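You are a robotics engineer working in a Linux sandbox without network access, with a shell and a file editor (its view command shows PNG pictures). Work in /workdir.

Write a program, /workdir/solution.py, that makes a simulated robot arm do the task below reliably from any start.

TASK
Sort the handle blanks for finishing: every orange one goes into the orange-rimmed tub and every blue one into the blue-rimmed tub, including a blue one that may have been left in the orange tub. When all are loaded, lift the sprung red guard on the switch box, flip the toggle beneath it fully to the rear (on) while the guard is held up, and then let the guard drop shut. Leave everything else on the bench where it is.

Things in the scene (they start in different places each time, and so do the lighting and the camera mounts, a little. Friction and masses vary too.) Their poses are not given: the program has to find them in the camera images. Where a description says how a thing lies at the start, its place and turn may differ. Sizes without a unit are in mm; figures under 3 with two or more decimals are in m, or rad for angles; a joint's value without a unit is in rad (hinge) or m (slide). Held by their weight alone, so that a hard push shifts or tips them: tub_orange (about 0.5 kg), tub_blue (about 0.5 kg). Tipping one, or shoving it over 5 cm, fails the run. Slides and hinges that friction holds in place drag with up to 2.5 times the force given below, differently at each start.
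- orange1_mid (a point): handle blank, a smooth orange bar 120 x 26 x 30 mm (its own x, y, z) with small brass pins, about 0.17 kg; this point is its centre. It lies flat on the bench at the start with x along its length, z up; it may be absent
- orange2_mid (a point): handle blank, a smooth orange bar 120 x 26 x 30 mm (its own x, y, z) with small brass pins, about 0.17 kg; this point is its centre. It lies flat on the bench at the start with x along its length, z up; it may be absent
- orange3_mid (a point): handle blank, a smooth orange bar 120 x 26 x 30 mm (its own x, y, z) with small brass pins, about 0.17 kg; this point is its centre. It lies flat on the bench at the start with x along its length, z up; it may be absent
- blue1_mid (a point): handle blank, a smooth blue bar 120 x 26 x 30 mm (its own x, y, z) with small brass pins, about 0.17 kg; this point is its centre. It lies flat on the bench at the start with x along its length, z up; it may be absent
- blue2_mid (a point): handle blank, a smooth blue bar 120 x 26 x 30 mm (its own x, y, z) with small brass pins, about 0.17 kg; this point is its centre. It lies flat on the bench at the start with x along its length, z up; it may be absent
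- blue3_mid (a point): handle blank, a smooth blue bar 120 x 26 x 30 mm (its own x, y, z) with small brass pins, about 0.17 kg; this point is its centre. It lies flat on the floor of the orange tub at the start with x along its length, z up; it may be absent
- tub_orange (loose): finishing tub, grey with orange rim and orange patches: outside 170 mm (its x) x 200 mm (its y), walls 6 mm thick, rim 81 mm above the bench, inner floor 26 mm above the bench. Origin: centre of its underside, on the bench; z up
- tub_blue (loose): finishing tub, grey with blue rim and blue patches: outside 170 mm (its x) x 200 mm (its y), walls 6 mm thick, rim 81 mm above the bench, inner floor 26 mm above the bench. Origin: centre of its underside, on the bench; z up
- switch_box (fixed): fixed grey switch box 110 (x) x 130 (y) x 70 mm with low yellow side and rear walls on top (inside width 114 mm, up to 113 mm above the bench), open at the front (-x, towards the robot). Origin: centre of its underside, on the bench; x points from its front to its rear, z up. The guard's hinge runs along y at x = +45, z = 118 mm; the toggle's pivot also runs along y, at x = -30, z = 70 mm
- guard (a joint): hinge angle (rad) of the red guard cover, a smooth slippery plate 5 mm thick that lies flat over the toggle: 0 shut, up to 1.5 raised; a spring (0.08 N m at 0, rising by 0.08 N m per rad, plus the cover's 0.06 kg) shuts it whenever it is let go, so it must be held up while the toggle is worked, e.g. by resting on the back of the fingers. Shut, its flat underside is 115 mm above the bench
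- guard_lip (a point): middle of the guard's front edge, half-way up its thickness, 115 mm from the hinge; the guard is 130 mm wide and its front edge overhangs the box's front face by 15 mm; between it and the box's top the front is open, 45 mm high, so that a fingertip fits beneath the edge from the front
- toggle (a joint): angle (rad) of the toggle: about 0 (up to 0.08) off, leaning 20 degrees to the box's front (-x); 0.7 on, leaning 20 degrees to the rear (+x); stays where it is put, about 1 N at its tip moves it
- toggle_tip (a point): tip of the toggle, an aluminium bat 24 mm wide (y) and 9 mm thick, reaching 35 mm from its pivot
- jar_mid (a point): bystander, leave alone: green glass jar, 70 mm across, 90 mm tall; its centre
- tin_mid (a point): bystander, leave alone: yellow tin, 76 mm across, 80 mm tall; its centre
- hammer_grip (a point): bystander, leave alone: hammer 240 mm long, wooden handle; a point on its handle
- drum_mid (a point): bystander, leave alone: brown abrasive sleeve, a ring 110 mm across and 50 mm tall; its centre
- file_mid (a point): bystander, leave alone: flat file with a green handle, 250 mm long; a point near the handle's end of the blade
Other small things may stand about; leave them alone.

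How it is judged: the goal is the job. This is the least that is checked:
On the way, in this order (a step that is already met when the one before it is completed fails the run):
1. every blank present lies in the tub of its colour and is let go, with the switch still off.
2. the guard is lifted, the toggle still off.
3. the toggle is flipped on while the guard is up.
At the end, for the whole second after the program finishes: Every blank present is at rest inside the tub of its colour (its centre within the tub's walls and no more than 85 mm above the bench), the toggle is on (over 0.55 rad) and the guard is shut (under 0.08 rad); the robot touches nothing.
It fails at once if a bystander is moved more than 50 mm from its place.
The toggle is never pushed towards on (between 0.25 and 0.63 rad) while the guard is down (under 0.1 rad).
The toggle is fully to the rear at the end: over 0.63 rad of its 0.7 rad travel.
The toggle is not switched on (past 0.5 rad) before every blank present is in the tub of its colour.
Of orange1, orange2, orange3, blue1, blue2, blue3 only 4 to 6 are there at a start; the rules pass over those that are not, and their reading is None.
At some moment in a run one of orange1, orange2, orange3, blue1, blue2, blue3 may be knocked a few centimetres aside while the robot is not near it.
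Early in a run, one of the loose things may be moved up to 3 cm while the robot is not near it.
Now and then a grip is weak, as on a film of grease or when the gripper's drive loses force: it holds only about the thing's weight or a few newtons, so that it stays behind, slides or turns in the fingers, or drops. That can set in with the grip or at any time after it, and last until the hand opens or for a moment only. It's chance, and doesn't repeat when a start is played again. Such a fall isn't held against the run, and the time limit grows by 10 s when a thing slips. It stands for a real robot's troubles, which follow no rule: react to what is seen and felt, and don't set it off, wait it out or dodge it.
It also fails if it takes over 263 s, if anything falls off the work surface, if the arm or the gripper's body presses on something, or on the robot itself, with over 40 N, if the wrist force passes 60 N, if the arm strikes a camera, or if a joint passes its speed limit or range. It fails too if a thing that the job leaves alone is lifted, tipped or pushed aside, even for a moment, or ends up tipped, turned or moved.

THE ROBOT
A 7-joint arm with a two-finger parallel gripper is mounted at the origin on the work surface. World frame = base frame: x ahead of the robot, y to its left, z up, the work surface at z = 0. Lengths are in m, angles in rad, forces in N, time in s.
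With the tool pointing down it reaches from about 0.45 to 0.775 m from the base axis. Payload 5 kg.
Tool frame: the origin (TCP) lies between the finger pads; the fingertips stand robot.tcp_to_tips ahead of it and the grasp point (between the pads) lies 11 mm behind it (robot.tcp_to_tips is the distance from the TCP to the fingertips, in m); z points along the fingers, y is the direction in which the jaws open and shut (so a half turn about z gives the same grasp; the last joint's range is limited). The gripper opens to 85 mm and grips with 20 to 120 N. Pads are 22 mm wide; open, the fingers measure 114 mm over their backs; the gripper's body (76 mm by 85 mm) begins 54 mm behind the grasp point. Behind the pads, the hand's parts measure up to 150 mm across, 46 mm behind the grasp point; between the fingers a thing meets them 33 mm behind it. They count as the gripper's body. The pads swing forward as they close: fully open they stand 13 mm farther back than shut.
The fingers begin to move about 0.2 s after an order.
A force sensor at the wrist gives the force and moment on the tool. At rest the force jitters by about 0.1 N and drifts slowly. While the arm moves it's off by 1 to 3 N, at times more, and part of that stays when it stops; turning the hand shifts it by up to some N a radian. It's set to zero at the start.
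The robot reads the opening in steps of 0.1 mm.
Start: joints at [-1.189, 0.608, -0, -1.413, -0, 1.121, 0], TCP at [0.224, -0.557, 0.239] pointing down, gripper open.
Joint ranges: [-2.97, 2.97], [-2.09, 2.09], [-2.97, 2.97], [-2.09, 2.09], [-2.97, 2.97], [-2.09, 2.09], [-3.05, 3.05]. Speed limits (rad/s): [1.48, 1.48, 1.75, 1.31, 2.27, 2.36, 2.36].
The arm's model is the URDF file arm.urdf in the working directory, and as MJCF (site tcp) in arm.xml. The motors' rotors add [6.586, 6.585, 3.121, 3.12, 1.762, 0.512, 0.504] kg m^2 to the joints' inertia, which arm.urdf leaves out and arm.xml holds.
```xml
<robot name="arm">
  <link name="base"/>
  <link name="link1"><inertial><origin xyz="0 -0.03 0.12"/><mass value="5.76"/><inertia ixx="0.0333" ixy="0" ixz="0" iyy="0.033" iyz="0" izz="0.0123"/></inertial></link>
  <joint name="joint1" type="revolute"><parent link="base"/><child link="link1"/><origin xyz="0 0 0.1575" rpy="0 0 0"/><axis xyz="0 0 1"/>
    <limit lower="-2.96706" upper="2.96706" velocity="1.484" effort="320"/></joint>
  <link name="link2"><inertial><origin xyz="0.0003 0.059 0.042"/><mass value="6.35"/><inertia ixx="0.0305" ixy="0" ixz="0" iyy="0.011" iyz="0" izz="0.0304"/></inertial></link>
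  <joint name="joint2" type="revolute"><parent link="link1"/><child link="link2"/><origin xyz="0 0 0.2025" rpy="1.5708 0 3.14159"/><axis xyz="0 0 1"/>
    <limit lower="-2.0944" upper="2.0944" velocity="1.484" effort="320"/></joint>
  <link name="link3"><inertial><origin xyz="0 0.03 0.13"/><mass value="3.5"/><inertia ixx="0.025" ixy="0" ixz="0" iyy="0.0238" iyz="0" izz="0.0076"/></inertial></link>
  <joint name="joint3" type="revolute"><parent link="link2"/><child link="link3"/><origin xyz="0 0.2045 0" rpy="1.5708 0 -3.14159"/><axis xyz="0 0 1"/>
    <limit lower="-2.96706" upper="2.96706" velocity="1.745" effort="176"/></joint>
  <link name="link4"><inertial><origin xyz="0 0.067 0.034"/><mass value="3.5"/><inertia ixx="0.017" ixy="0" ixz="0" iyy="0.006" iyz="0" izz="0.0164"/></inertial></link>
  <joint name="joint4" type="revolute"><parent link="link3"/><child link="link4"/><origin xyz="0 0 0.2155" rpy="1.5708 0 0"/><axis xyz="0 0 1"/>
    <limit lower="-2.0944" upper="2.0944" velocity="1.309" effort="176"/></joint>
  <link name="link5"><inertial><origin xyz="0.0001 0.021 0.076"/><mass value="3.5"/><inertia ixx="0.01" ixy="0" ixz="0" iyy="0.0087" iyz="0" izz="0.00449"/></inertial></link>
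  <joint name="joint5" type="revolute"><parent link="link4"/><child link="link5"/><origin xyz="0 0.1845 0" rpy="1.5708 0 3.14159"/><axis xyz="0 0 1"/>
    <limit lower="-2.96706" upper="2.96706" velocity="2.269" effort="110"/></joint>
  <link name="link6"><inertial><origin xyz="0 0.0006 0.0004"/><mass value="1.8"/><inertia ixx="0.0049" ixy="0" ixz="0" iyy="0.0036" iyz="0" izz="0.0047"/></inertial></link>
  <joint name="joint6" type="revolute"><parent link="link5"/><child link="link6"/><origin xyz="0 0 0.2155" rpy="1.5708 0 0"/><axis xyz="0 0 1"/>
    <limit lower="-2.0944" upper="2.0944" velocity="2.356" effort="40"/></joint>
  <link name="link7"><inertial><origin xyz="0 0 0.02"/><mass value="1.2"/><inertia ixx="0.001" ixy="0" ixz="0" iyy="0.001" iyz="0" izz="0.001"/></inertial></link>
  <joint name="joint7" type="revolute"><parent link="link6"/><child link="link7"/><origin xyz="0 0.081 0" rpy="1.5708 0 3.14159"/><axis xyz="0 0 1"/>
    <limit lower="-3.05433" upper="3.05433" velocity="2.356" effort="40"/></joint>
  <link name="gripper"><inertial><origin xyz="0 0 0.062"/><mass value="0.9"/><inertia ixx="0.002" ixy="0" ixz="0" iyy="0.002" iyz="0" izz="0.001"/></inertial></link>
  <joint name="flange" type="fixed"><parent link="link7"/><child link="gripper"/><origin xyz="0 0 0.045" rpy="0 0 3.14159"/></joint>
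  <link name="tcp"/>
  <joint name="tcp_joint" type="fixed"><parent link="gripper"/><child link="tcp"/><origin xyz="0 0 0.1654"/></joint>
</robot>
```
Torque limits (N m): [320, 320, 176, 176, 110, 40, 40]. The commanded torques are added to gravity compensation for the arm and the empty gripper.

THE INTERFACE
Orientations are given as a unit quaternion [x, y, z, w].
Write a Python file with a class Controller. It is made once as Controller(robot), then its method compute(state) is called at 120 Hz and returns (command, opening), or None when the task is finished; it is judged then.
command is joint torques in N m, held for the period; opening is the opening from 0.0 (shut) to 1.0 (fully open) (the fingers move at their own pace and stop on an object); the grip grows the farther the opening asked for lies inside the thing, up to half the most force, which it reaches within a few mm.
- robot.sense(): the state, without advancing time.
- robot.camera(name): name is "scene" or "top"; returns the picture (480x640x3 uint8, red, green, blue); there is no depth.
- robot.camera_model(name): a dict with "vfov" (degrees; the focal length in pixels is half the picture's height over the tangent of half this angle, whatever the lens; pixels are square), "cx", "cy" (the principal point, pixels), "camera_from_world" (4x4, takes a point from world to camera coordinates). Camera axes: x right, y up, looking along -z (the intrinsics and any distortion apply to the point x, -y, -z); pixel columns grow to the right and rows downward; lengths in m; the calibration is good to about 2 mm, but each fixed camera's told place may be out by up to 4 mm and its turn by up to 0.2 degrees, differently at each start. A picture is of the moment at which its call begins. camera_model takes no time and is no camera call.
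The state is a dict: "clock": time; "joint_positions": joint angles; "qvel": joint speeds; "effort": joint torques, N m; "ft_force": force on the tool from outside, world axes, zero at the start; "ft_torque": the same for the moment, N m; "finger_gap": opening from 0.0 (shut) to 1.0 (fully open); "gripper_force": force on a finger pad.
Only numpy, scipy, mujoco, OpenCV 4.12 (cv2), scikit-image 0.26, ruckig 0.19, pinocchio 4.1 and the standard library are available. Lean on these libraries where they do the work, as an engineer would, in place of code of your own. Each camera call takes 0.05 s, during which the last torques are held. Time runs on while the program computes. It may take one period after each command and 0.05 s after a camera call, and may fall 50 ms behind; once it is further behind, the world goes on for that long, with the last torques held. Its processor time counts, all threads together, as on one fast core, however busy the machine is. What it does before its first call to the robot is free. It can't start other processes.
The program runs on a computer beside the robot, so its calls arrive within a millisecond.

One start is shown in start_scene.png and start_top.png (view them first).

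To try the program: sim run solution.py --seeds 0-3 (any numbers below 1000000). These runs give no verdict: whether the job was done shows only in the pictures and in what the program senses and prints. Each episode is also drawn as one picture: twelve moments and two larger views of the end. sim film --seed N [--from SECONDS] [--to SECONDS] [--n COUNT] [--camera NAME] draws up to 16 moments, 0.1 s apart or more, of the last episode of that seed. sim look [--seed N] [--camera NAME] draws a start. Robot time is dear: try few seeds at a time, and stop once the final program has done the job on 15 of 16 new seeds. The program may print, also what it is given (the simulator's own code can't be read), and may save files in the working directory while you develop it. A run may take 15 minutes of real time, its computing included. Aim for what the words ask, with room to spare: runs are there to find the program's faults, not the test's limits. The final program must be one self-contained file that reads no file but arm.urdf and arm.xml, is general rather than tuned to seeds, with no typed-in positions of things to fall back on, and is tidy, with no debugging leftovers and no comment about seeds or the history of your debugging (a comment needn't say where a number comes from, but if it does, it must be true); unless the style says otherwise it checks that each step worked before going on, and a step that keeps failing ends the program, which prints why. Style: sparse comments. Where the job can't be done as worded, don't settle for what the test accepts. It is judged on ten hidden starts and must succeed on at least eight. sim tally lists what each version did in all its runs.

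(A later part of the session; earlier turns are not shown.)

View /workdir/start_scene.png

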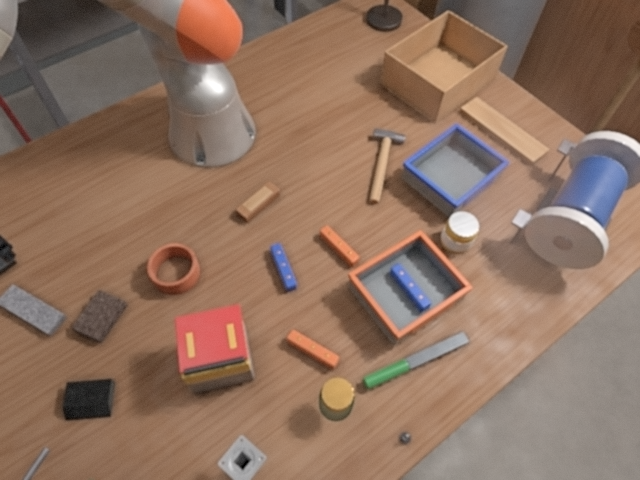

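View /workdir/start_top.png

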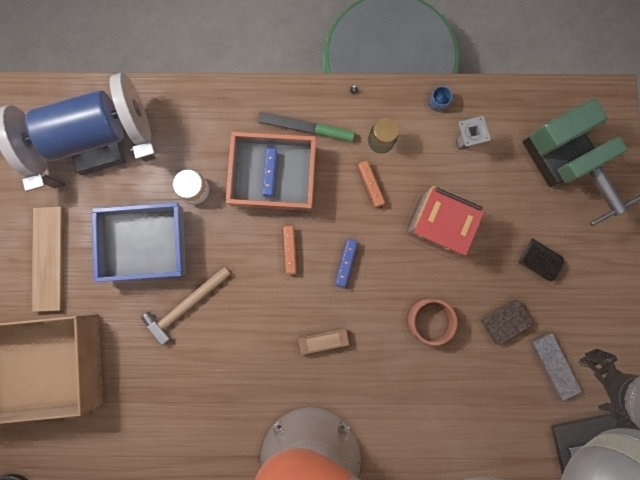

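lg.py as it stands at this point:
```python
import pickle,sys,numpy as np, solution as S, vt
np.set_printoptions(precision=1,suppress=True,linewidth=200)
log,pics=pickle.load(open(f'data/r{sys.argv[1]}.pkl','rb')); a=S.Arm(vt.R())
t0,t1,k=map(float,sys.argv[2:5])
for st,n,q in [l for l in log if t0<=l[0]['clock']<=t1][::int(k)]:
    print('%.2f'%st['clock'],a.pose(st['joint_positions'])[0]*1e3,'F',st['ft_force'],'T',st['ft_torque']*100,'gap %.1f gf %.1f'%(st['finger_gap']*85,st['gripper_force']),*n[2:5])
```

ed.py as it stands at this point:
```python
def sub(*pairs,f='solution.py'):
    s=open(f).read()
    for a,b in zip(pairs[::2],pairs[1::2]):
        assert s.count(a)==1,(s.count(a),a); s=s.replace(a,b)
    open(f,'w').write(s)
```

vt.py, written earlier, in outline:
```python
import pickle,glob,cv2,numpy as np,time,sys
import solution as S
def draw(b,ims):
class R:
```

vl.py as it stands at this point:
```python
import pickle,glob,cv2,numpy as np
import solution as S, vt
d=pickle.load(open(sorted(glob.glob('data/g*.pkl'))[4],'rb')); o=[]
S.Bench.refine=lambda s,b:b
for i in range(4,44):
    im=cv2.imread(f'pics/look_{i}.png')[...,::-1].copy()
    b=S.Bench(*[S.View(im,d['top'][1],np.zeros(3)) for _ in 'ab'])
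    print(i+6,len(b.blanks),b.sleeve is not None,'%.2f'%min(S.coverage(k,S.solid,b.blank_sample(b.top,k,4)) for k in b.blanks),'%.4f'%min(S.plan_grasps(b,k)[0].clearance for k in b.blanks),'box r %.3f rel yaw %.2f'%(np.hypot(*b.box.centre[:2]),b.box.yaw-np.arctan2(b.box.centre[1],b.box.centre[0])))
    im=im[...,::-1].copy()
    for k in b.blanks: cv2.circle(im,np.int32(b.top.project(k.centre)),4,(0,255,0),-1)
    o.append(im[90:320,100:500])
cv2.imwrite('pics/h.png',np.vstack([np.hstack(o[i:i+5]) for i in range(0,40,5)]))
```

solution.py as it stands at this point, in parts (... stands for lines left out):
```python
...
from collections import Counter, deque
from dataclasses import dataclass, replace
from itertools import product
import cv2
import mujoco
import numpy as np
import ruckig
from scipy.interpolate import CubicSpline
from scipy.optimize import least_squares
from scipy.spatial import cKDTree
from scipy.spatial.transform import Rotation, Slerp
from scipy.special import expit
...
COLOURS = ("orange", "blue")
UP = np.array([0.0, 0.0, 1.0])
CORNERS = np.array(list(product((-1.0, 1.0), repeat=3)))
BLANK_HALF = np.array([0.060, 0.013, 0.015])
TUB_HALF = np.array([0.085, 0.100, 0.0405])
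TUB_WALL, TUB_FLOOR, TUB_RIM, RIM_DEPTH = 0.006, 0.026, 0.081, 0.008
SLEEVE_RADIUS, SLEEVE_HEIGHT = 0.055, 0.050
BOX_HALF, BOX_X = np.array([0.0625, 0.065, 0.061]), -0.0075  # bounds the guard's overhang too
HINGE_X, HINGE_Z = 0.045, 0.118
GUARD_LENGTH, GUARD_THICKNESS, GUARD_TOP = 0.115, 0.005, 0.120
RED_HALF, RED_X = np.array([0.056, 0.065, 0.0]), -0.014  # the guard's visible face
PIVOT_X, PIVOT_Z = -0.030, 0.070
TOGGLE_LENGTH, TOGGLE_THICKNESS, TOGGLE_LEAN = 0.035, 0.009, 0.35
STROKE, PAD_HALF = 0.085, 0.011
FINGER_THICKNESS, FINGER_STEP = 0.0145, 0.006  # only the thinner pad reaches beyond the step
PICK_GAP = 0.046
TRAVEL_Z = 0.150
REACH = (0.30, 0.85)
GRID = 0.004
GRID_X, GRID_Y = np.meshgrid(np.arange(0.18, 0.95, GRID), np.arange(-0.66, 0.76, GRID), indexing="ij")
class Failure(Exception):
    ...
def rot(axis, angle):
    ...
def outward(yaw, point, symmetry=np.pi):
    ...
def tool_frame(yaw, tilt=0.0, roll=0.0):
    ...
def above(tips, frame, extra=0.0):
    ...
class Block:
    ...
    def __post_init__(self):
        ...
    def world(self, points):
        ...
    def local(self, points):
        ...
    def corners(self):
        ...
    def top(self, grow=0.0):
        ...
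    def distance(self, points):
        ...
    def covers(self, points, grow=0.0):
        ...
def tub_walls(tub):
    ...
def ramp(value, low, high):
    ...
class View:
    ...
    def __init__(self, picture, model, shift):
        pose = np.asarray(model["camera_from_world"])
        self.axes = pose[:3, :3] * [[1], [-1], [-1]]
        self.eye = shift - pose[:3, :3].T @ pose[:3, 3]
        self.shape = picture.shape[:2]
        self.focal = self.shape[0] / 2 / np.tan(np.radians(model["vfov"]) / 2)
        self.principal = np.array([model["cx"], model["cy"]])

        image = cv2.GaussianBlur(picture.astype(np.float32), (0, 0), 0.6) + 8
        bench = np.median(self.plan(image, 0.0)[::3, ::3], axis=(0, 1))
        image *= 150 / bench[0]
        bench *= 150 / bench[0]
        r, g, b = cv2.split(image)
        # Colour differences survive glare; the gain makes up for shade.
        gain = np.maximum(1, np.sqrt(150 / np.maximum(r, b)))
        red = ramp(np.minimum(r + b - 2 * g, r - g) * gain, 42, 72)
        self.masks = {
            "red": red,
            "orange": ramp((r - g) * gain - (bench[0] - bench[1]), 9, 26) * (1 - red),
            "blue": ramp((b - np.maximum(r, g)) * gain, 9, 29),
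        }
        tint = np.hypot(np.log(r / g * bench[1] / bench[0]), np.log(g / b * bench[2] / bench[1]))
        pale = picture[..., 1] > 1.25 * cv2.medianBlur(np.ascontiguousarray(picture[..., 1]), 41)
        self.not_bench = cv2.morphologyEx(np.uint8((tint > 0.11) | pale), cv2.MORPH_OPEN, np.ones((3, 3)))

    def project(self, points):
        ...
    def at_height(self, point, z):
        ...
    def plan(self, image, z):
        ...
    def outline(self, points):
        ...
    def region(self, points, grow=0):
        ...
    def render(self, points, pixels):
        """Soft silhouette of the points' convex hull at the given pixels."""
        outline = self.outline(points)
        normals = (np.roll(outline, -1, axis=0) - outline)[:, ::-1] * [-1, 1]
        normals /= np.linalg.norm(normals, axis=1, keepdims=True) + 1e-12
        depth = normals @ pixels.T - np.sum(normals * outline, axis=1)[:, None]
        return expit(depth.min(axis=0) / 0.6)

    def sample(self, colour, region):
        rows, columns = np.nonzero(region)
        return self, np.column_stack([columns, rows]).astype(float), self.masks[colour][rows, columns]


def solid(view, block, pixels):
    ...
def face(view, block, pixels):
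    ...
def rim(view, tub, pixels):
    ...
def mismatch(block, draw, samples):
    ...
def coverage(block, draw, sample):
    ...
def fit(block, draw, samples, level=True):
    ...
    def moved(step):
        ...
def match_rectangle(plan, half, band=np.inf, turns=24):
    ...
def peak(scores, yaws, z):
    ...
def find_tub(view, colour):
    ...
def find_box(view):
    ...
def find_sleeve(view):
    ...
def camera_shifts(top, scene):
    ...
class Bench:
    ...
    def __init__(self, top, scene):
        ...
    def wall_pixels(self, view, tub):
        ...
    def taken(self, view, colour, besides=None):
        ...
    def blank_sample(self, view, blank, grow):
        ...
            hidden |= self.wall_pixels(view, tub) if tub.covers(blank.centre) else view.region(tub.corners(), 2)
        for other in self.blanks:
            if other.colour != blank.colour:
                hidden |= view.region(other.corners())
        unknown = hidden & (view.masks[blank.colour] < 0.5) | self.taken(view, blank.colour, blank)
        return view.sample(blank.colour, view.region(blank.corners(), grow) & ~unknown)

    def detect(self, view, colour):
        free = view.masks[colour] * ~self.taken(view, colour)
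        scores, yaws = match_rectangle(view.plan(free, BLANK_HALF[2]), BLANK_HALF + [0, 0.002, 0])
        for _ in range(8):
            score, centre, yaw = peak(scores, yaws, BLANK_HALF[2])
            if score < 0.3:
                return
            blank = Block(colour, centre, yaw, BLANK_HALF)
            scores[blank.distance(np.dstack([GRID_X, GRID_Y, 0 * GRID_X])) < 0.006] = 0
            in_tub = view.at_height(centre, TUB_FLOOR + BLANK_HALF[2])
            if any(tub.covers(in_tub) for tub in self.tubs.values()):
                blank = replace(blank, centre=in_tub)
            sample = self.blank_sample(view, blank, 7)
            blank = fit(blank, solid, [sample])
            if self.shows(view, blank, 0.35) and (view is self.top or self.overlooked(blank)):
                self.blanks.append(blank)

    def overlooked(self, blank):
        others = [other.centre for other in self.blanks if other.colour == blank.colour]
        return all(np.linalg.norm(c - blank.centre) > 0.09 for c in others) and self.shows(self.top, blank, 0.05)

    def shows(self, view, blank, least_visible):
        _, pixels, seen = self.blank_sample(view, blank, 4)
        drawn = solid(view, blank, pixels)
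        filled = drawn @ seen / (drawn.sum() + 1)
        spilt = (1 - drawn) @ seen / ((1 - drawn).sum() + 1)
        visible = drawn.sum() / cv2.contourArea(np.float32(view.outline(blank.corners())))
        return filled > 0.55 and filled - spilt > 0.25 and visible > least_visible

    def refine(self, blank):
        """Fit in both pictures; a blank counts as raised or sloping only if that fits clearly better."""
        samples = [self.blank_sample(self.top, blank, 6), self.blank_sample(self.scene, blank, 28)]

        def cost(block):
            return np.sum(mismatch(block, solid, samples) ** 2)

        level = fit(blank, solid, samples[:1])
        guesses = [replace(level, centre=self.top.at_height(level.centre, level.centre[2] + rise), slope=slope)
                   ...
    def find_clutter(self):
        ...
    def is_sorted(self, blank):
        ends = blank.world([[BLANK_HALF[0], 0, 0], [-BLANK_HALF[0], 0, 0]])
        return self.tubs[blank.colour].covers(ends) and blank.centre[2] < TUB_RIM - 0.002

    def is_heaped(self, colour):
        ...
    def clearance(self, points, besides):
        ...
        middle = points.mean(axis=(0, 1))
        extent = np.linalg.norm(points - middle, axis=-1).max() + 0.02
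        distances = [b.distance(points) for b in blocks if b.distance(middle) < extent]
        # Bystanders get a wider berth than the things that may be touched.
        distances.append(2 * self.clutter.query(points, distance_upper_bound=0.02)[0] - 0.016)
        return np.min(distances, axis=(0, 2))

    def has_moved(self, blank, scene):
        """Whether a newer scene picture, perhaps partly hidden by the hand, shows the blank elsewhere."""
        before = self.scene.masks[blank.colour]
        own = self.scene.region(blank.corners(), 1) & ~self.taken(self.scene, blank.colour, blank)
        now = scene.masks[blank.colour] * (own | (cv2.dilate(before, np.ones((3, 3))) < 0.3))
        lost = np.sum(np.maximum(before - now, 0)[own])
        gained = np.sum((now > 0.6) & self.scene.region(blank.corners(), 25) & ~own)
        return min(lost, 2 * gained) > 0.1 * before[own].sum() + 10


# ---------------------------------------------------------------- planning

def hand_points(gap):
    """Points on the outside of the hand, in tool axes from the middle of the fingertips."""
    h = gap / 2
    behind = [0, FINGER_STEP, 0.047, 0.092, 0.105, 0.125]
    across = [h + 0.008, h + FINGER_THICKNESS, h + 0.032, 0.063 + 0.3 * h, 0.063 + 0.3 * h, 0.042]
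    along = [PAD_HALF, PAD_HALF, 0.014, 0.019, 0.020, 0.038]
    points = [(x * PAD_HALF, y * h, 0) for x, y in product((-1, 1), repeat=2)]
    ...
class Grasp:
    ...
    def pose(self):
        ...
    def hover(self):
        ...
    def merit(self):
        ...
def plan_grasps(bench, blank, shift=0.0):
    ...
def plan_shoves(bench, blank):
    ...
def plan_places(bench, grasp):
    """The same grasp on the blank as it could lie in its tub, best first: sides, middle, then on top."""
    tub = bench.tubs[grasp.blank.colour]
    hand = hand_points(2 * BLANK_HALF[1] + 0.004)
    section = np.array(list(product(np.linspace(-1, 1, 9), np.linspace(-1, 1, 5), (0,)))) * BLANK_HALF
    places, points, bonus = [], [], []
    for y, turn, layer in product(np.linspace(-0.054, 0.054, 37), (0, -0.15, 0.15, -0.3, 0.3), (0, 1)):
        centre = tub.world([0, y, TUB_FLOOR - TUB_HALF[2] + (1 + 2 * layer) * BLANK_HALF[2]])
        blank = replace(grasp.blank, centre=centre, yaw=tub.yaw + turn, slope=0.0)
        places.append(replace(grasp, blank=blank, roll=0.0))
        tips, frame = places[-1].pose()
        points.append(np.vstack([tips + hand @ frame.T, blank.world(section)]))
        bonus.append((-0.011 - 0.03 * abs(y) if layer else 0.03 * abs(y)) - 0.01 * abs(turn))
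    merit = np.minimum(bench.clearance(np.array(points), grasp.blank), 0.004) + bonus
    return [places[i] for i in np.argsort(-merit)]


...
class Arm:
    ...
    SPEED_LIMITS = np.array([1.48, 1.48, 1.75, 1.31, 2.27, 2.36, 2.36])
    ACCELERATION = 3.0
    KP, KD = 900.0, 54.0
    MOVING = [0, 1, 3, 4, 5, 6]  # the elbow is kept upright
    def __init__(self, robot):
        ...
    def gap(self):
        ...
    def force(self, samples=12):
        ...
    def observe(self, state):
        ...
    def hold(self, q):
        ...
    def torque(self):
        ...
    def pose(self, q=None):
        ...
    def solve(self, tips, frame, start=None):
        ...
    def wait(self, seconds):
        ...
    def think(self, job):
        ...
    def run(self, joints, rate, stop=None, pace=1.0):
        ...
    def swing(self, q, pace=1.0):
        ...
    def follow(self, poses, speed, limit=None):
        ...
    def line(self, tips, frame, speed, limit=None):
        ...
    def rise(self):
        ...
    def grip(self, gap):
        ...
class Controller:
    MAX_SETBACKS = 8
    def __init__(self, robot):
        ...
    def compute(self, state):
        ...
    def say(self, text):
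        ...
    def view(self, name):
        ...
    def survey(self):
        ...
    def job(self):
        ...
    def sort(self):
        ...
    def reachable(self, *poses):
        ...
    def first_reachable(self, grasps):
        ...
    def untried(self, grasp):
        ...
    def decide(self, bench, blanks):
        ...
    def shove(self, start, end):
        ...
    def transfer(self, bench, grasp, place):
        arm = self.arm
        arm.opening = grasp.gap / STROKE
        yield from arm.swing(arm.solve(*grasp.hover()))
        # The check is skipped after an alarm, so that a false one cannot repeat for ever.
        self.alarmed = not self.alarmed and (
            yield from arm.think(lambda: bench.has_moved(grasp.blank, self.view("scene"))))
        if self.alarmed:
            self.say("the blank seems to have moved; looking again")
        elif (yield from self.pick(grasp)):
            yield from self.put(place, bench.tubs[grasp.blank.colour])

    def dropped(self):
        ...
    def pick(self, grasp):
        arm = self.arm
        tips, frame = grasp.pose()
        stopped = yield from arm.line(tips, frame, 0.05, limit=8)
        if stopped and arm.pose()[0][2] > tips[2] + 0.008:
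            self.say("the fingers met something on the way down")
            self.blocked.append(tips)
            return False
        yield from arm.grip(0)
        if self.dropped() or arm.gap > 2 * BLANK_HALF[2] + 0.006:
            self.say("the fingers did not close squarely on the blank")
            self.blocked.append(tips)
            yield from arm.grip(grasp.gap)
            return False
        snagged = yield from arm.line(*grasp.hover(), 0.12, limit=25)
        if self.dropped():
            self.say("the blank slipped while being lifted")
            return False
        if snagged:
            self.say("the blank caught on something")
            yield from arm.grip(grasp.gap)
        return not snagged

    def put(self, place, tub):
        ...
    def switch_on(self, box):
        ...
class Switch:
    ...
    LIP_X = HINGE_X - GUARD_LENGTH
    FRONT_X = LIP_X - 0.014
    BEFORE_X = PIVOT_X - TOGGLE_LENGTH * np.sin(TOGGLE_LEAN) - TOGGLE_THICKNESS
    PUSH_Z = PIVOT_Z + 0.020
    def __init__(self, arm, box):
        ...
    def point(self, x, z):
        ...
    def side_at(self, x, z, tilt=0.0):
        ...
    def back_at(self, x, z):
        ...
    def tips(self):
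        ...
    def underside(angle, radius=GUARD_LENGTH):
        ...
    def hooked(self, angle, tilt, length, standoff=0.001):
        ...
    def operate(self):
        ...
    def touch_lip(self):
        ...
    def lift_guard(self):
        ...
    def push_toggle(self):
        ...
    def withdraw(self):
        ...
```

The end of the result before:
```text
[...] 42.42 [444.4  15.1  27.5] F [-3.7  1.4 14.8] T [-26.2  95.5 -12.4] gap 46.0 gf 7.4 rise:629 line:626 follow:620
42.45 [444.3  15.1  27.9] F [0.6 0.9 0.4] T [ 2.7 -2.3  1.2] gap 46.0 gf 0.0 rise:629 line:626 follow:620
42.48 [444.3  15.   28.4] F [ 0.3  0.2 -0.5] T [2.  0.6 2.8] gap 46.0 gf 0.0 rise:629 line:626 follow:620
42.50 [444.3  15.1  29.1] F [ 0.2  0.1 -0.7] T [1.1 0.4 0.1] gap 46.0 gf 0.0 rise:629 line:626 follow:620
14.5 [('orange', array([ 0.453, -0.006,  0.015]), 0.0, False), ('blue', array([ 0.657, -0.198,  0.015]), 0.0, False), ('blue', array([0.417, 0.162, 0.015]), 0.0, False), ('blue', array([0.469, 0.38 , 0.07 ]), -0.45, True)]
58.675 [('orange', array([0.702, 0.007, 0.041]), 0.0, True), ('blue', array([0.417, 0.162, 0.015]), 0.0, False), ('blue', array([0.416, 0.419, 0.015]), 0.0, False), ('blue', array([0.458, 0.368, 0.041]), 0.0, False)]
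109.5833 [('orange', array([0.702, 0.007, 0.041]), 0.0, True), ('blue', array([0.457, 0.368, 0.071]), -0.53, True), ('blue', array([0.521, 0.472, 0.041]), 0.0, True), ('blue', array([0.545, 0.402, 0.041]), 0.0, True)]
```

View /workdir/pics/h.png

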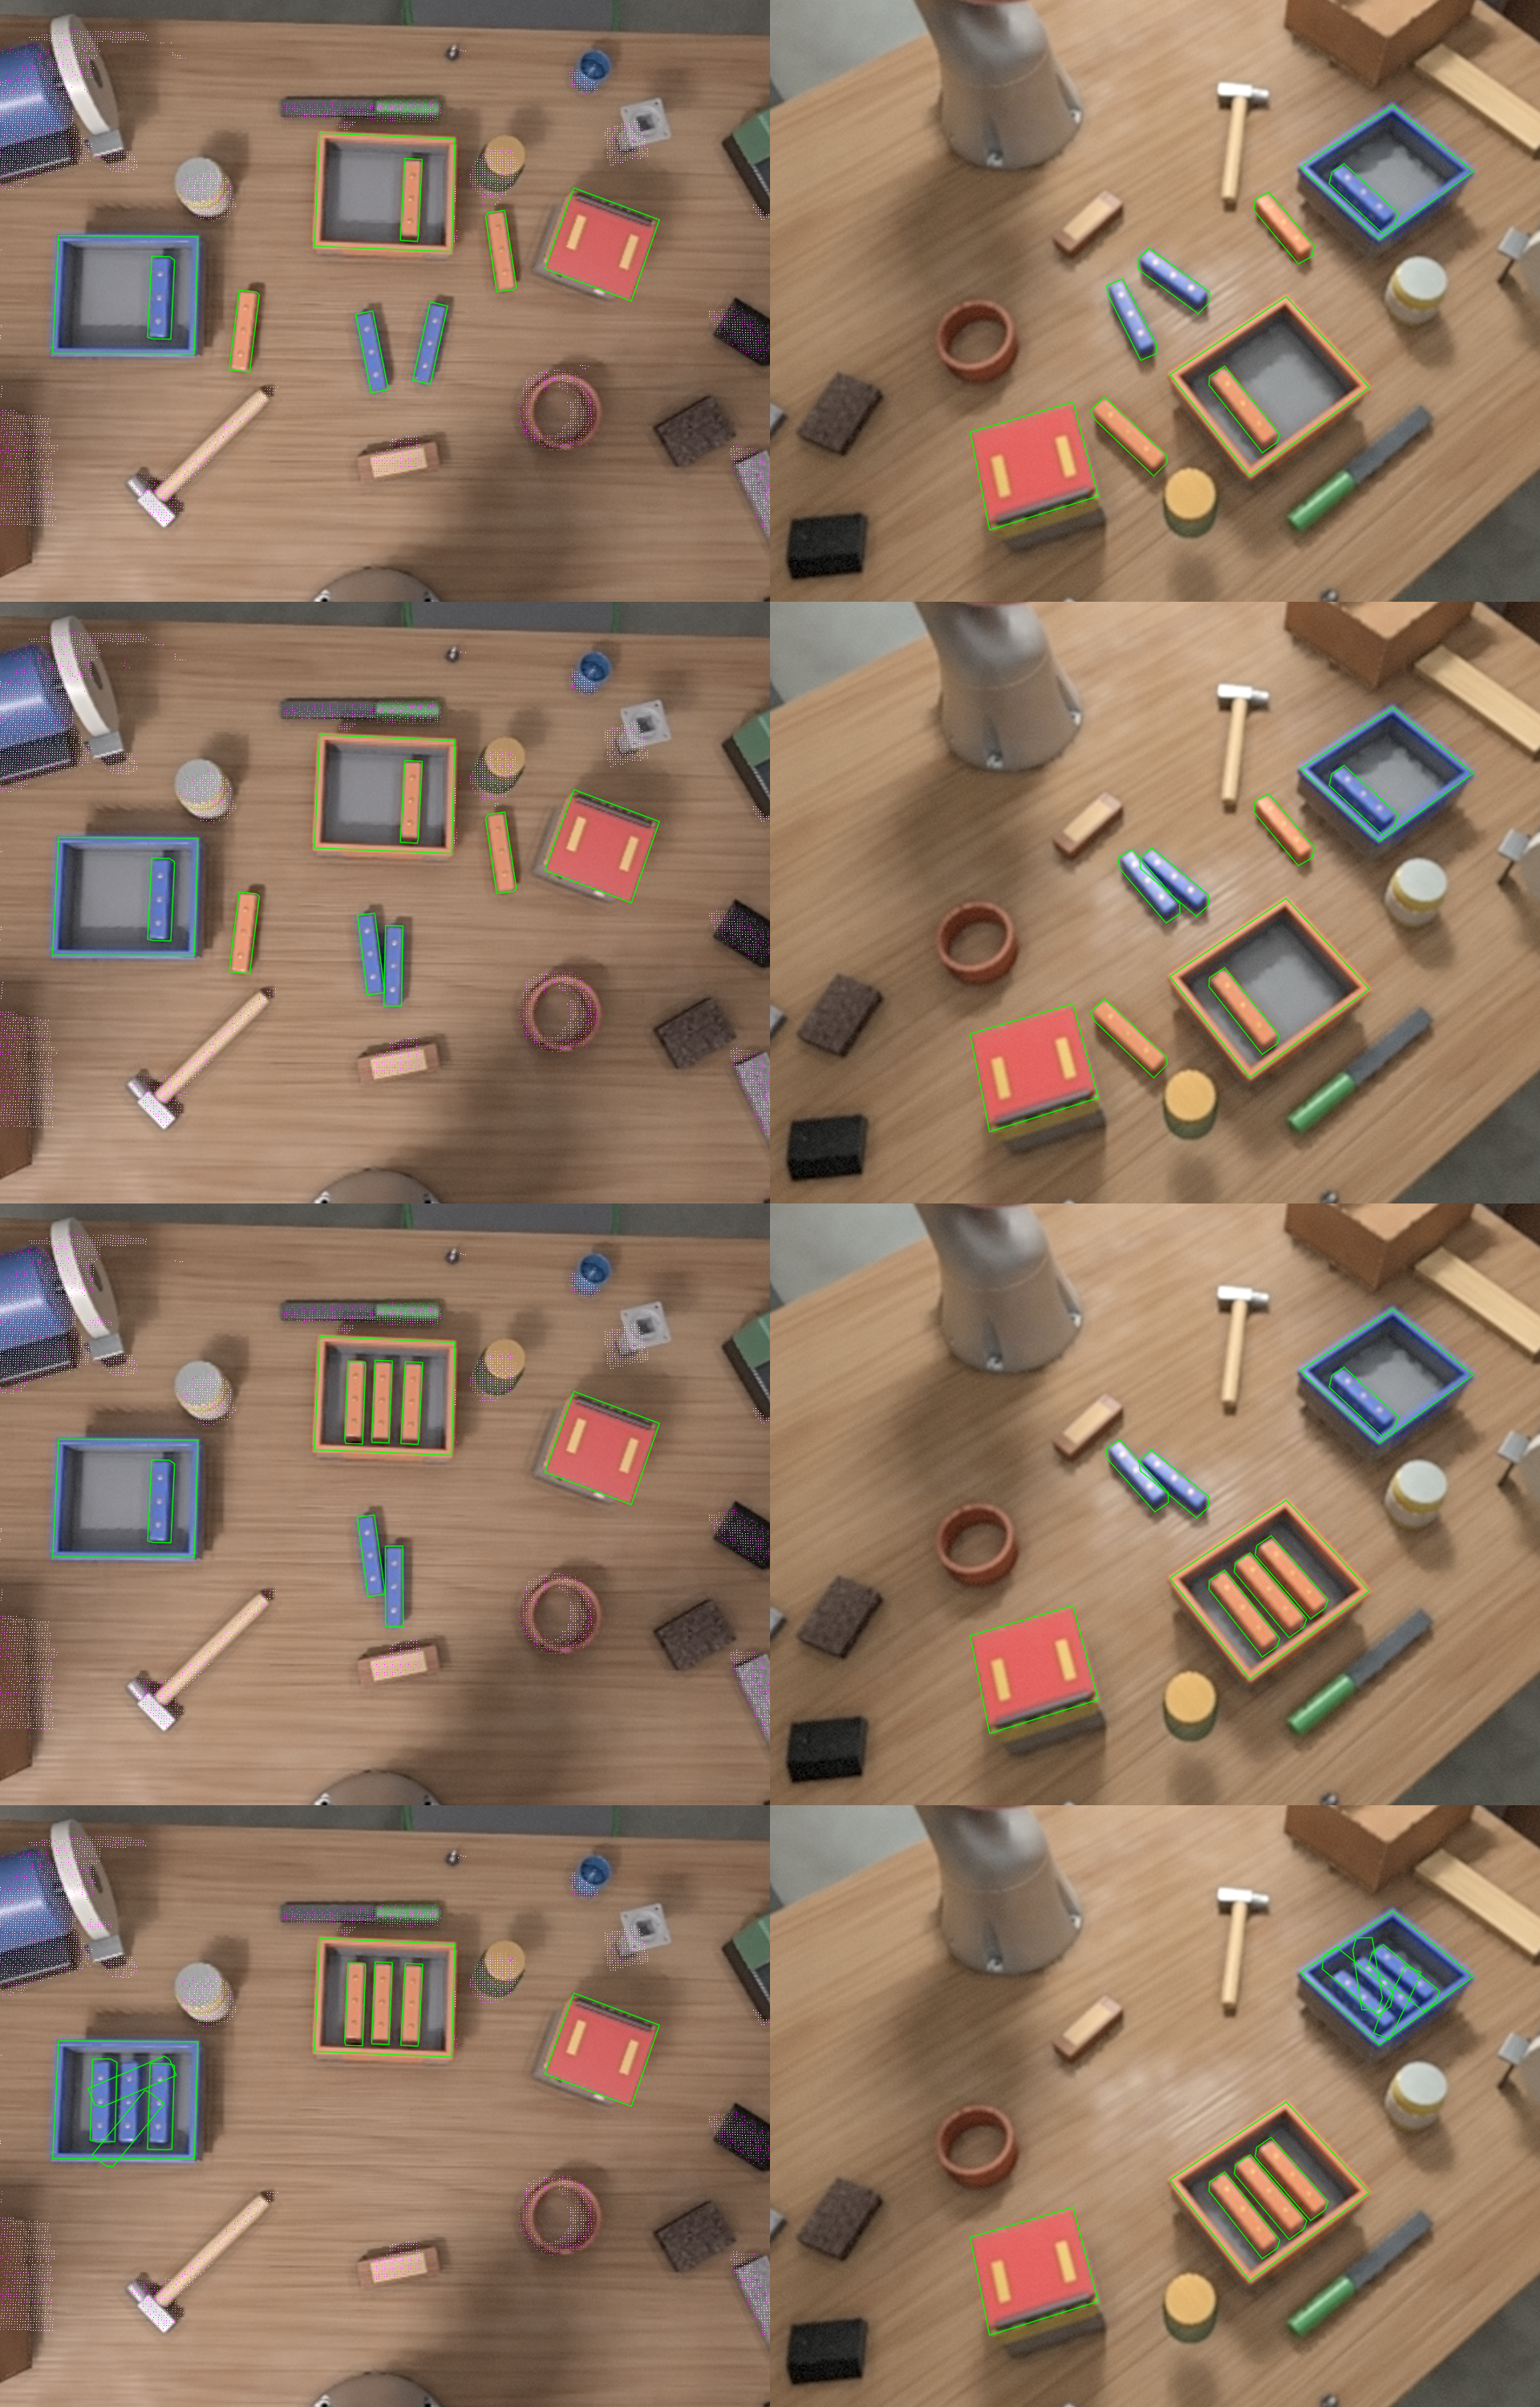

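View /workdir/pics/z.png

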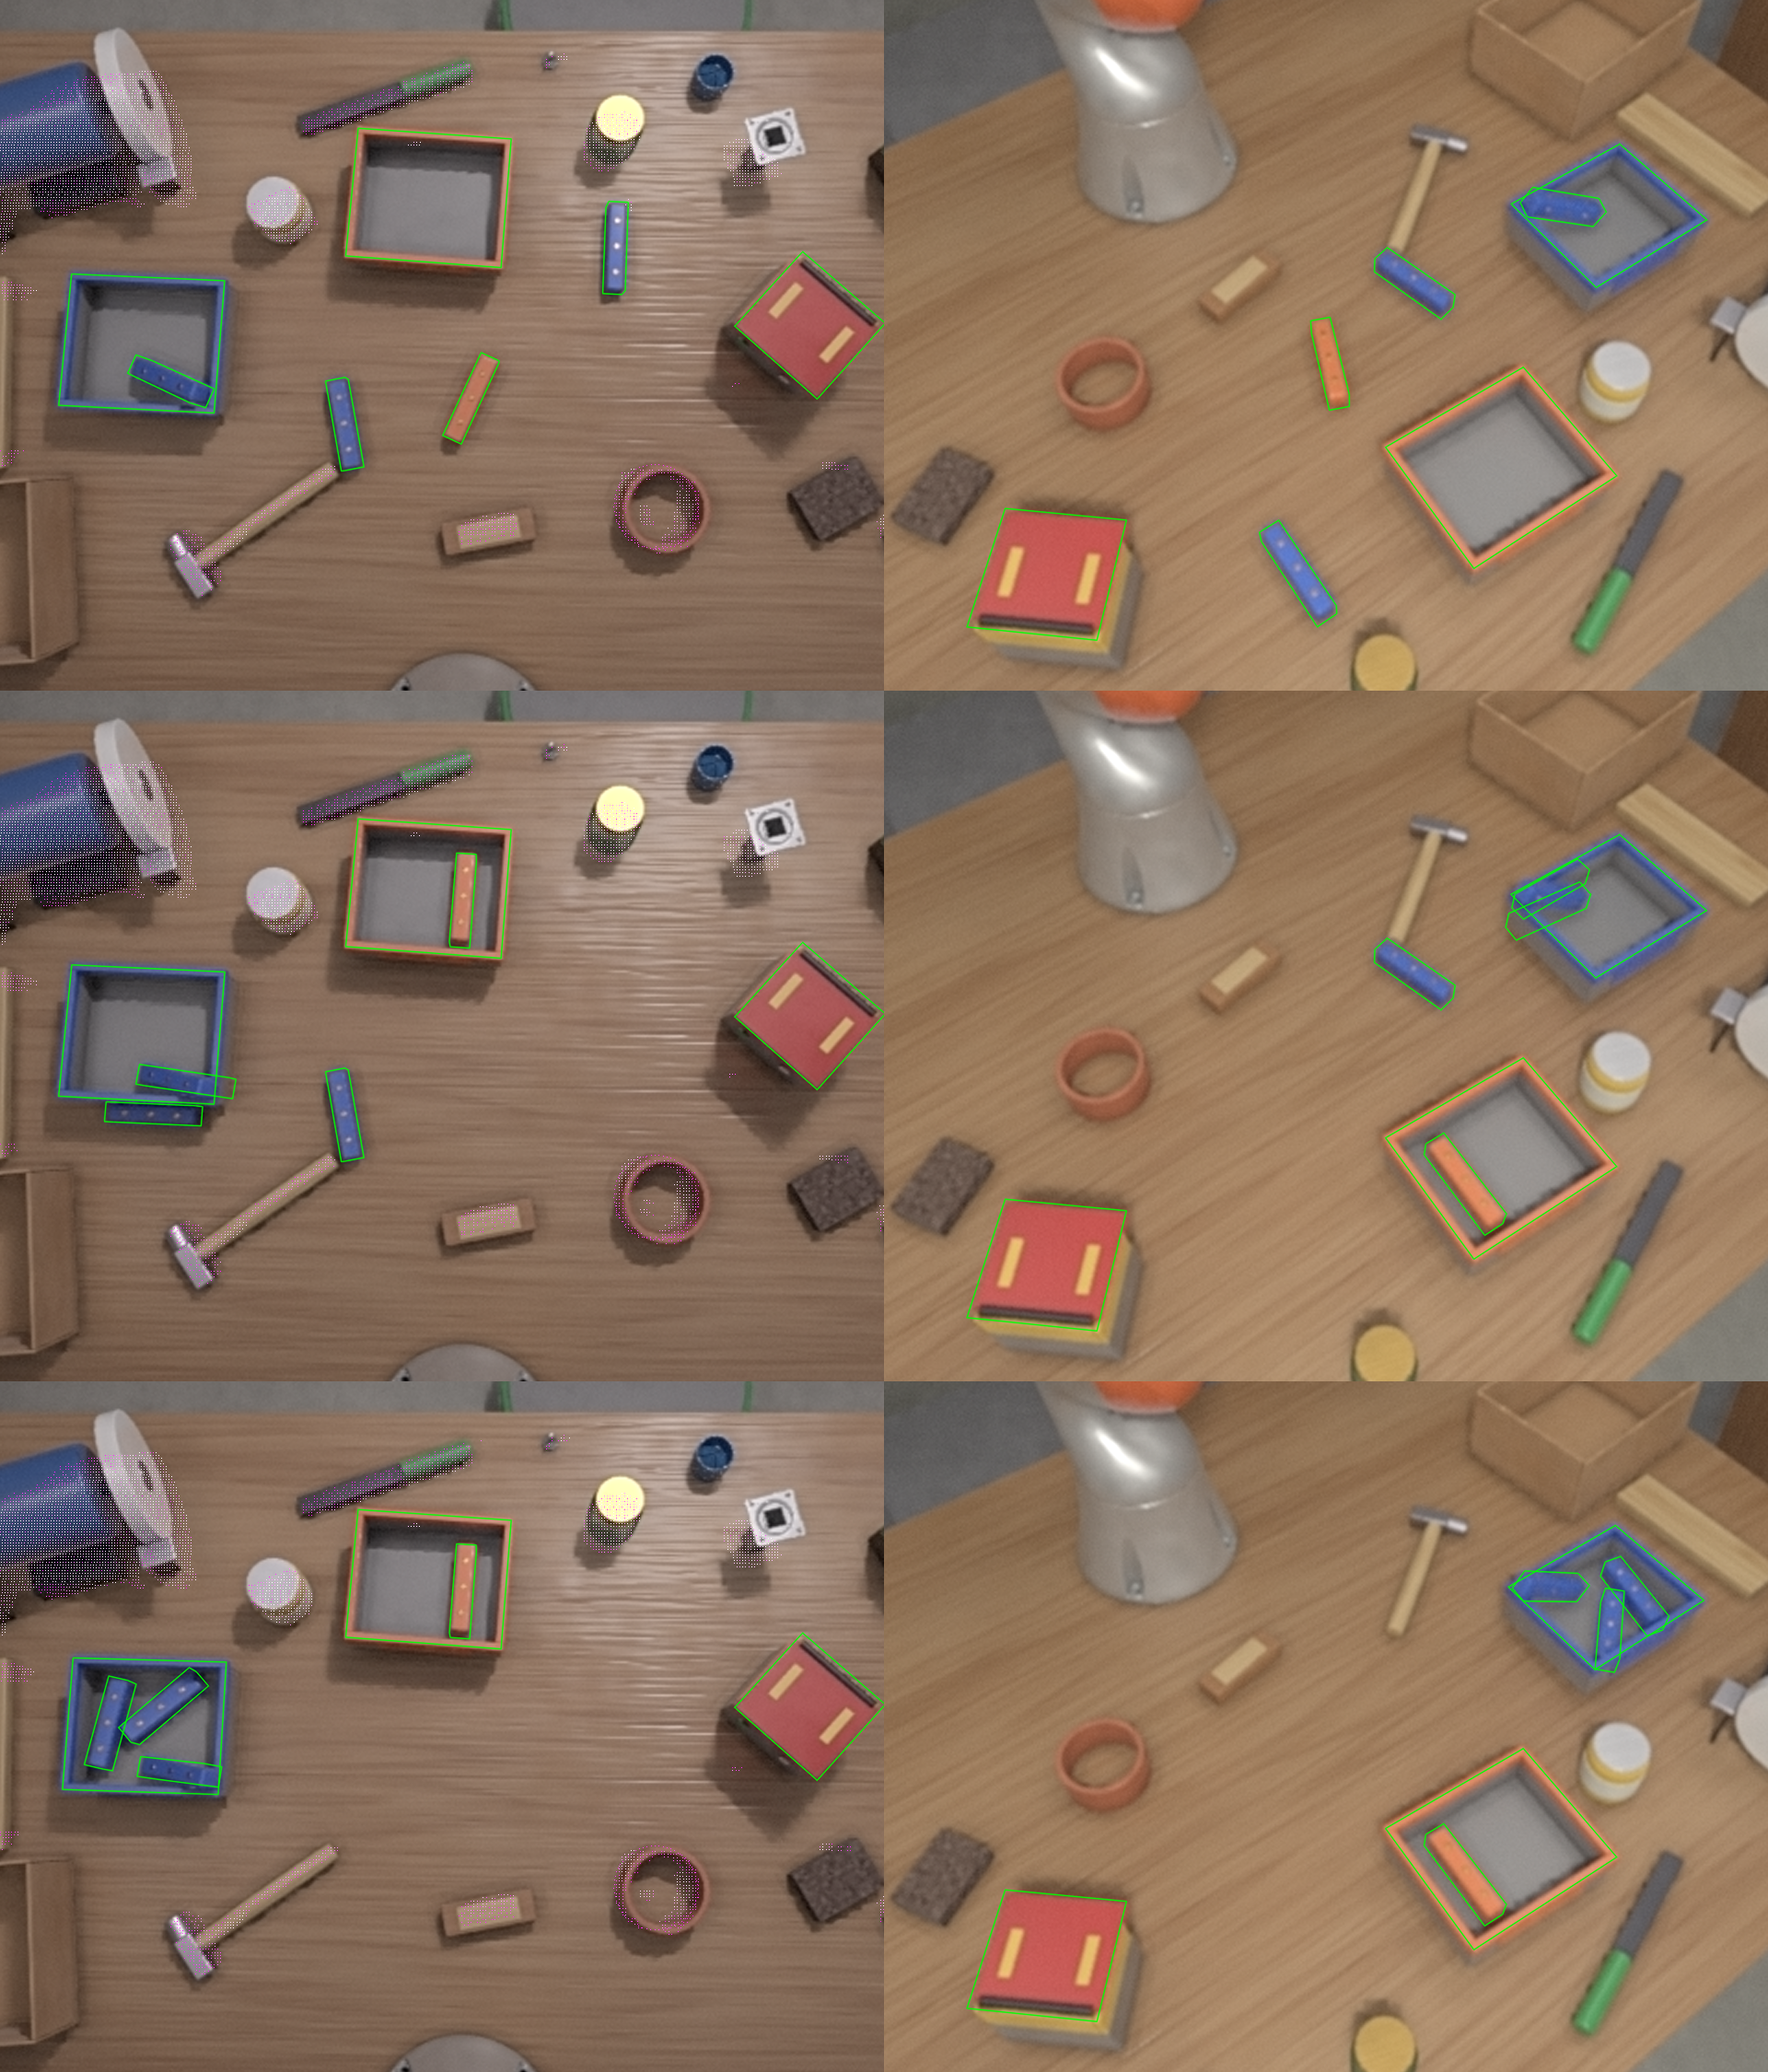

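```bash
cd /workdir; python lg.py 184477956 97 106 30 | cut -c1-130; python - <<'E'
from ed import sub
s=open('solution.py').read()
a=s.index('    def detect('); b=s.index('    def shows(')
s=s[:a]+'''    def detect(self, view, colour):
        height = 2 * BLANK_HALF[2]
        faces = view.plan(view.top_faces(view.masks[colour] * ~self.taken(view, colour)), height)
        scores, yaws = match_rectangle(faces, BLANK_HALF)
        cells = np.dstack([GRID_X, GRID_Y, np.full_like(GRID_X, height)])
        found = []
        for _ in range(8):
            score, centre, yaw = peak(scores, yaws, height)
            if score < 0.22:
                break
            distance = Block(colour, centre, yaw, BLANK_HALF).distance(cells)
            if faces[distance < 0].mean() > 0.35:
                in_tub = view.at_height(centre, TUB_FLOOR + height)
                if any(tub.covers(in_tub) for tub in self.tubs.values()):
                    centre = in_tub
                found.append(Block(colour, centre - BLANK_HALF[2] * UP, yaw, BLANK_HALF))
                faces[distance < 0.004] = 0
            scores[distance < 0.006] = 0
        if view is self.scene:
            found = [blank for blank in found if self.overlooked(blank)]
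        # Neighbours are entered before fitting, so that none is drawn towards another's pixels.
        self.blanks += found
        for rough in found:
            self.blanks.remove(rough)
            blank = fit(rough, solid, [self.blank_sample(view, rough, 7)])
            if self.shows(view, blank, 0.3):
                self.blanks.append(blank)

    def overlooked(self, blank):
        others = [other.centre for other in self.blanks if other.colour == blank.colour]
        return all(np.linalg.norm(c - blank.centre) > 0.09 for c in others) and self.shows(self.top, blank, 0.05)

'''+s[b:]
a=s.index('    def has_moved('); b=s.index('\n\n# ---------------------------------------------------------------- planning')
s=s[:a]+'''    def change_near(self, blank, scene):
        """How many pixels near the blank have newly taken a blank's colour in a later scene picture."""
        near = self.scene.region(blank.corners(), 25)
        return sum(np.sum(near & (scene.masks[c] > 0.6) & (cv2.dilate(self.scene.masks[c], np.ones((3, 3))) < 0.3)
                          & ~self.taken(self.scene, c)) for c in COLOURS)
'''+s[b:]
open('solution.py','w').write(s)
sub('''    def sample(self, colour, region):''','''    def top_faces(self, mask):
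        """The mask without its darker parts, the side faces that join neighbouring blanks."""
        usual = cv2.blur(mask * self.brightness, (21, 21)) / (cv2.blur(mask, (21, 21)) + 1e-3)
        return mask * ramp(self.brightness / (usual + 1), 0.65, 1.05)

    def sample(self, colour, region):''',
'''        self.masks = {''','''        self.brightness = g
        self.masks = {''',
'bench.has_moved(grasp.blank, self.view("scene"))))','bench.change_near(grasp.blank, self.view("scene")) > 35))',
'"the blank seems to have moved; looking again"','"a blank seems to have moved; looking again"',
'''        return self.tubs[blank.colour].covers(ends) and blank.centre[2] < TUB_RIM - 0.002''','''        tub = self.tubs[blank.colour]
        sticks_out = blank.slope and not tub.covers(ends, 0.010)
        return tub.covers(blank.centre, -2 * TUB_WALL) and blank.centre[2] < TUB_RIM - 0.002 and not sticks_out''',
'''    for y, turn, layer in product(np.linspace(-0.054, 0.054, 37), (0, -0.15, 0.15, -0.3, 0.3), (0, 1)):
        centre = tub.world([0, y,''','''    for x, y, turn, layer in product((0, -0.011, 0.011), np.linspace(-0.054, 0.054, 37),
                                     (0, -0.15, 0.15, -0.3, 0.3), (0, 1)):
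        centre = tub.world([x, y,''','- 0.01 * abs(turn))','- 0.01 * abs(turn) - 0.3 * abs(x))',
'stopped = yield from arm.line(tips, frame, 0.05, limit=8)','stopped = yield from arm.line(tips, frame, 0.045, limit=8)')
E
cat > reg.py <<'E'
import pickle,glob,sys,numpy as np, solution as S
from multiprocessing import Pool
def f(fn):
    log,pics=pickle.load(open(fn,'rb')); o=[]; b=None
    for i,p in enumerate(pics[:-1]):
        if i>1 and p[1]=='top' and pics[i+1][1]=='scene':
            b=S.Bench(*[S.View(*p[2:]) for p in pics[i:i+2]])
            s=''.join((k.colour[0].upper() if b.is_sorted(k) else k.colour[0])+('^' if k.slope else '') for k in b.blanks)
            left=[k for k in b.blanks if not b.is_sorted(k)]
            if i+2<len(pics) and pics[i+2][1]=='scene' and left:
                t=pics[i+2][0]; q=min(log,key=lambda l:abs(l[0]['clock']-t))[2]
                import vt; tip=S.Arm(vt.R()).pose(q)[0]; k=min(left,key=lambda k:np.linalg.norm((k.centre-tip)[:2]))
                s+='(%d)'%b.change_near(k,S.View(*pics[i+2][2:]))
            o.append(s+''.join('h' for c in S.COLOURS if b.is_heaped(c)))
    return fn+' '+' '.join(o)
with Pool(4) as P: print('\n'.join(P.map(f,sorted(glob.glob('data/r%s*.pkl'%''.join(sys.argv[1:]))))))
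E
OMP_NUM_THREADS=1 python reg.py; python vl.py | awk '{printf "%s",$2}'; echo; echo 4455565666456446465445545656656664644645
```

```text
97.00 [427.  553.7 105.2] F [-1.3 -0.3 -0.5] T [ 2.1 -1.8  2.9] gap 46.0 gf 0.0 transfer:749 pick:758 line:626
97.25 [427.1 553.7  92.8] F [-0.6 -0.5 -0.5] T [ 0.4 -3.9  1.2] gap 46.0 gf 0.0 transfer:749 pick:758 line:626
97.50 [427.  553.7  80.2] F [-0.8 -0.7 -0.9] T [-2.2  1.6  2. ] gap 46.0 gf 0.0 transfer:749 pick:758 line:626
97.75 [427.  553.7  67.8] F [-0.6 -0.5 -0.2] T [-0.2 -0.   2.2] gap 46.0 gf 0.0 transfer:749 pick:758 line:626
98.00 [427.  553.7  55.3] F [-0.8 -0.2 -0.6] T [-1.4 -2.6  3.5] gap 46.0 gf 0.0 transfer:749 pick:758 line:626
98.25 [427.  553.6  42.7] F [-1.4 -0.1 -0.5] T [ 0.9 -2.8  1.8] gap 46.0 gf 0.0 transfer:749 pick:758 line:626
98.50 [427.  553.7  30.2] F [-0.8 -0.1  0.2] T [ 2.1 -1.   1. ] gap 46.0 gf 0.0 transfer:749 pick:758 line:626
98.75 [427.  553.7  17.7] F [-1.1 -0.7 -0.8] T [-1.7 -2.9 -0.7] gap 46.0 gf 0.0 transfer:749 pick:758 line:626
99.00 [427.1 553.7  11.1] F [-0.9 -0.5 -0.6] T [-1.9 -1.3  3. ] gap 46.0 gf 0.0 transfer:749 pick:763 grip:633
99.25 [427.1 553.7  11. ] F [-1.1 -0.1 -0.4] T [ 0.4 -1.9  2.5] gap 35.2 gf 0.0 transfer:749 pick:763 grip:636
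99.50 [427.1 553.9  11.3] F [-1.2 -0.9  5.6] T [-12.4   8.3   1.2] gap 24.6 gf 59.0 transfer:749 pick:763 grip:636
99.75 [427.  553.7  23.2] F [-0.7 -0.3 -3.7] T [ 9.7 -2.5  1.7] gap 24.6 gf 58.3 transfer:749 pick:769 line:626
100.00 [427.  553.7  53.2] F [-2.1  0.5 -2.6] T [12.5 -3.3  0.8] gap 24.6 gf 58.3 transfer:749 pick:769 line:626
100.25 [427.  553.7  83.2] F [-0.3  0.1 -2.9] T [ 8.5 -2.2  1.3] gap 24.6 gf 58.3 transfer:749 pick:769 line:626
100.50 [427.  553.7 113.2] F [-1.3 -0.3 -2.5] T [10.9 -2.3  1.2] gap 24.6 gf 58.3 transfer:749 pick:769 line:626
100.75 [427.  553.7 143.2] F [-0.4 -1.1 -2.8] T [ 8.  -5.5  1. ] gap 24.6 gf 58.3 transfer:749 pick:769 line:626
101.00 [427.  553.7 173.2] F [-2.1  0.1 -1.8] T [ 6.4 -2.2  1.4] gap 24.6 gf 58.3 transfer:749 pick:769 line:626
101.25 [427.1 553.7 197.3] F [-0.9 -0.3 -1.1] T [10.  -5.4  3.6] gap 24.6 gf 58.3 transfer:749 pick:769 line:626
101.50 [427.9 552.9 197.8] F [-1.7  0.4 -3.1] T [11.9 -0.9  2. ] gap 24.6 gf 58.3 transfer:750 _bad:962 put:781
101.75 [439.6 541.3 197.9] F [-1.7  0.2 -2.9] T [11.8 -0.2  1.4] gap 24.6 gf 58.3 transfer:750 _bad:962 put:781
102.00 [466.1 512.9 198. ] F [-1.1  1.  -1.5] T [10.7 -5.3  3.5] gap 24.6 gf 58.3 transfer:750 _bad:962 put:781
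102.25 [498.8 472.7 198. ] F [-0.1  0.9 -2. ] T [ 7.  -9.8  3.1] gap 24.6 gf 58.3 transfer:750 _bad:962 put:781
102.50 [528.3 429.8 197.9] F [-0.5  0.1 -0.6] T [ 0.6 -9.6  2.8] gap 24.6 gf 58.3 transfer:750 _bad:962 put:781
102.75 [550.5 392.  197.9] F [ 0.3  0.7 -2.4] T [ -3.3 -10.7   1.3] gap 24.6 gf 58.3 transfer:750 _bad:962 put:781
103.00 [560.9 371.8 197.9] F [ 0.8 -0.4 -1.8] T [-4.4 -9.9  2. ] gap 24.6 gf 58.3 transfer:750 _bad:962 put:781
103.25 [562.6 368.4 197.9] F [-0.2  0.3 -2.6] T [ -2.8 -11.4   0.1] gap 24.6 gf 58.3 transfer:750 _bad:962 put:785
103.50 [562.6 368.5 197.9] F [-0.4  0.4 -2.6] T [ -0.3 -10.1   1. ] gap 24.6 gf 58.3 transfer:750 _bad:962 put:785
103.92 [562.5 368.7 195.4] F [-0.4  0.5 -1.9] T [-1.4 -9.4  1.1] gap 24.6 gf 58.3 transfer:750 _bad:962 put:790
104.17 [562.5 368.7 182.9] F [-0.5 -0.2 -2.7] T [-1.1 -6.8  0.8] gap 24.6 gf 58.3 transfer:750 _bad:962 put:790
104.42 [562.5 368.7 170.4] F [-0.5  0.2 -2.5] T [ -1.1 -12.4   1.2] gap 24.6 gf 58.3 transfer:750 _bad:962 put:790
104.67 [562.5 368.7 157.9] F [-1.  -0.1 -2. ] T [-1.1 -8.5  1.5] gap 24.6 gf 58.3 transfer:750 _bad:962 put:790
104.92 [562.5 368.6 145.3] F [-0.6 -0.3 -2.6] T [ -3.  -11.4   2.5] gap 24.6 gf 58.3 transfer:750 _bad:962 put:790
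105.17 [562.5 368.6 132.9] F [ 0.3 -0.6 -2.5] T [-1.  -9.2  4. ] gap 24.6 gf 58.3 transfer:750 _bad:962 put:790
105.42 [562.5 368.6 120.4] F [-0.6  0.2 -3. ] T [-0.  -3.8  0.1] gap 24.6 gf 58.3 transfer:750 _bad:962 put:790
105.67 [562.5 368.6 107.9] F [-0.   0.6 -2.2] T [-0.2 -8.2  2. ] gap 24.6 gf 58.3 transfer:750 _bad:962 put:790
105.92 [562.8 369.1  95.9] F [0.6 2.  6.9] T [ 36.3  55.5 -19.8] gap 24.6 gf 58.8 transfer:750 _bad:962 put:790
data/r172780532.pkl ooobbb(0)h oooBbb(0)h ooOBbb(0)h oOOBbb(0)h oOOBbb(0)h OO^Bbb(0)hh OO^BBb(0)hh OO^Bb^hh OO^Bb^hh OO^Bb^hh OO^Bb^hh OO^Bb^hh OO^Bb^hh OO^Bb^hh OO^Bb^hh
data/r180416616.pkl ooobh
data/r183216644.pkl ooobh
data/r184477956.pkl obbb(0)h obbB^(0)h ObbB^(0)h ObbB(0)h OBbBh OBbB^(0)h OBBB^h
data/r186166152.pkl ooobbb(0)h ooobBb(0)h ooObBb(358)h ooOBbb(0)h oOOBbb(0)hh OOOBbbhh OOObBb(0)hh OOObBB(0)hh OOOBBBhh OOOBBBhh OOOBBBhh
data/r186166153.pkl ooobbb(0)h oooBbb(0)h ooOBbb(0)h oOOBbb(0)hh OOOBbb(0)hh OOOBBb(0)hh OOOBBBh
data/r186166174.pkl ooobb(0)h ooobB(0)h oOoBb(0)h OOoBb(0)hh OOoBB(0)hh OOOBBhh
4455565666456446465445545656656664644645
4455565666456446465445545656656664644645
```

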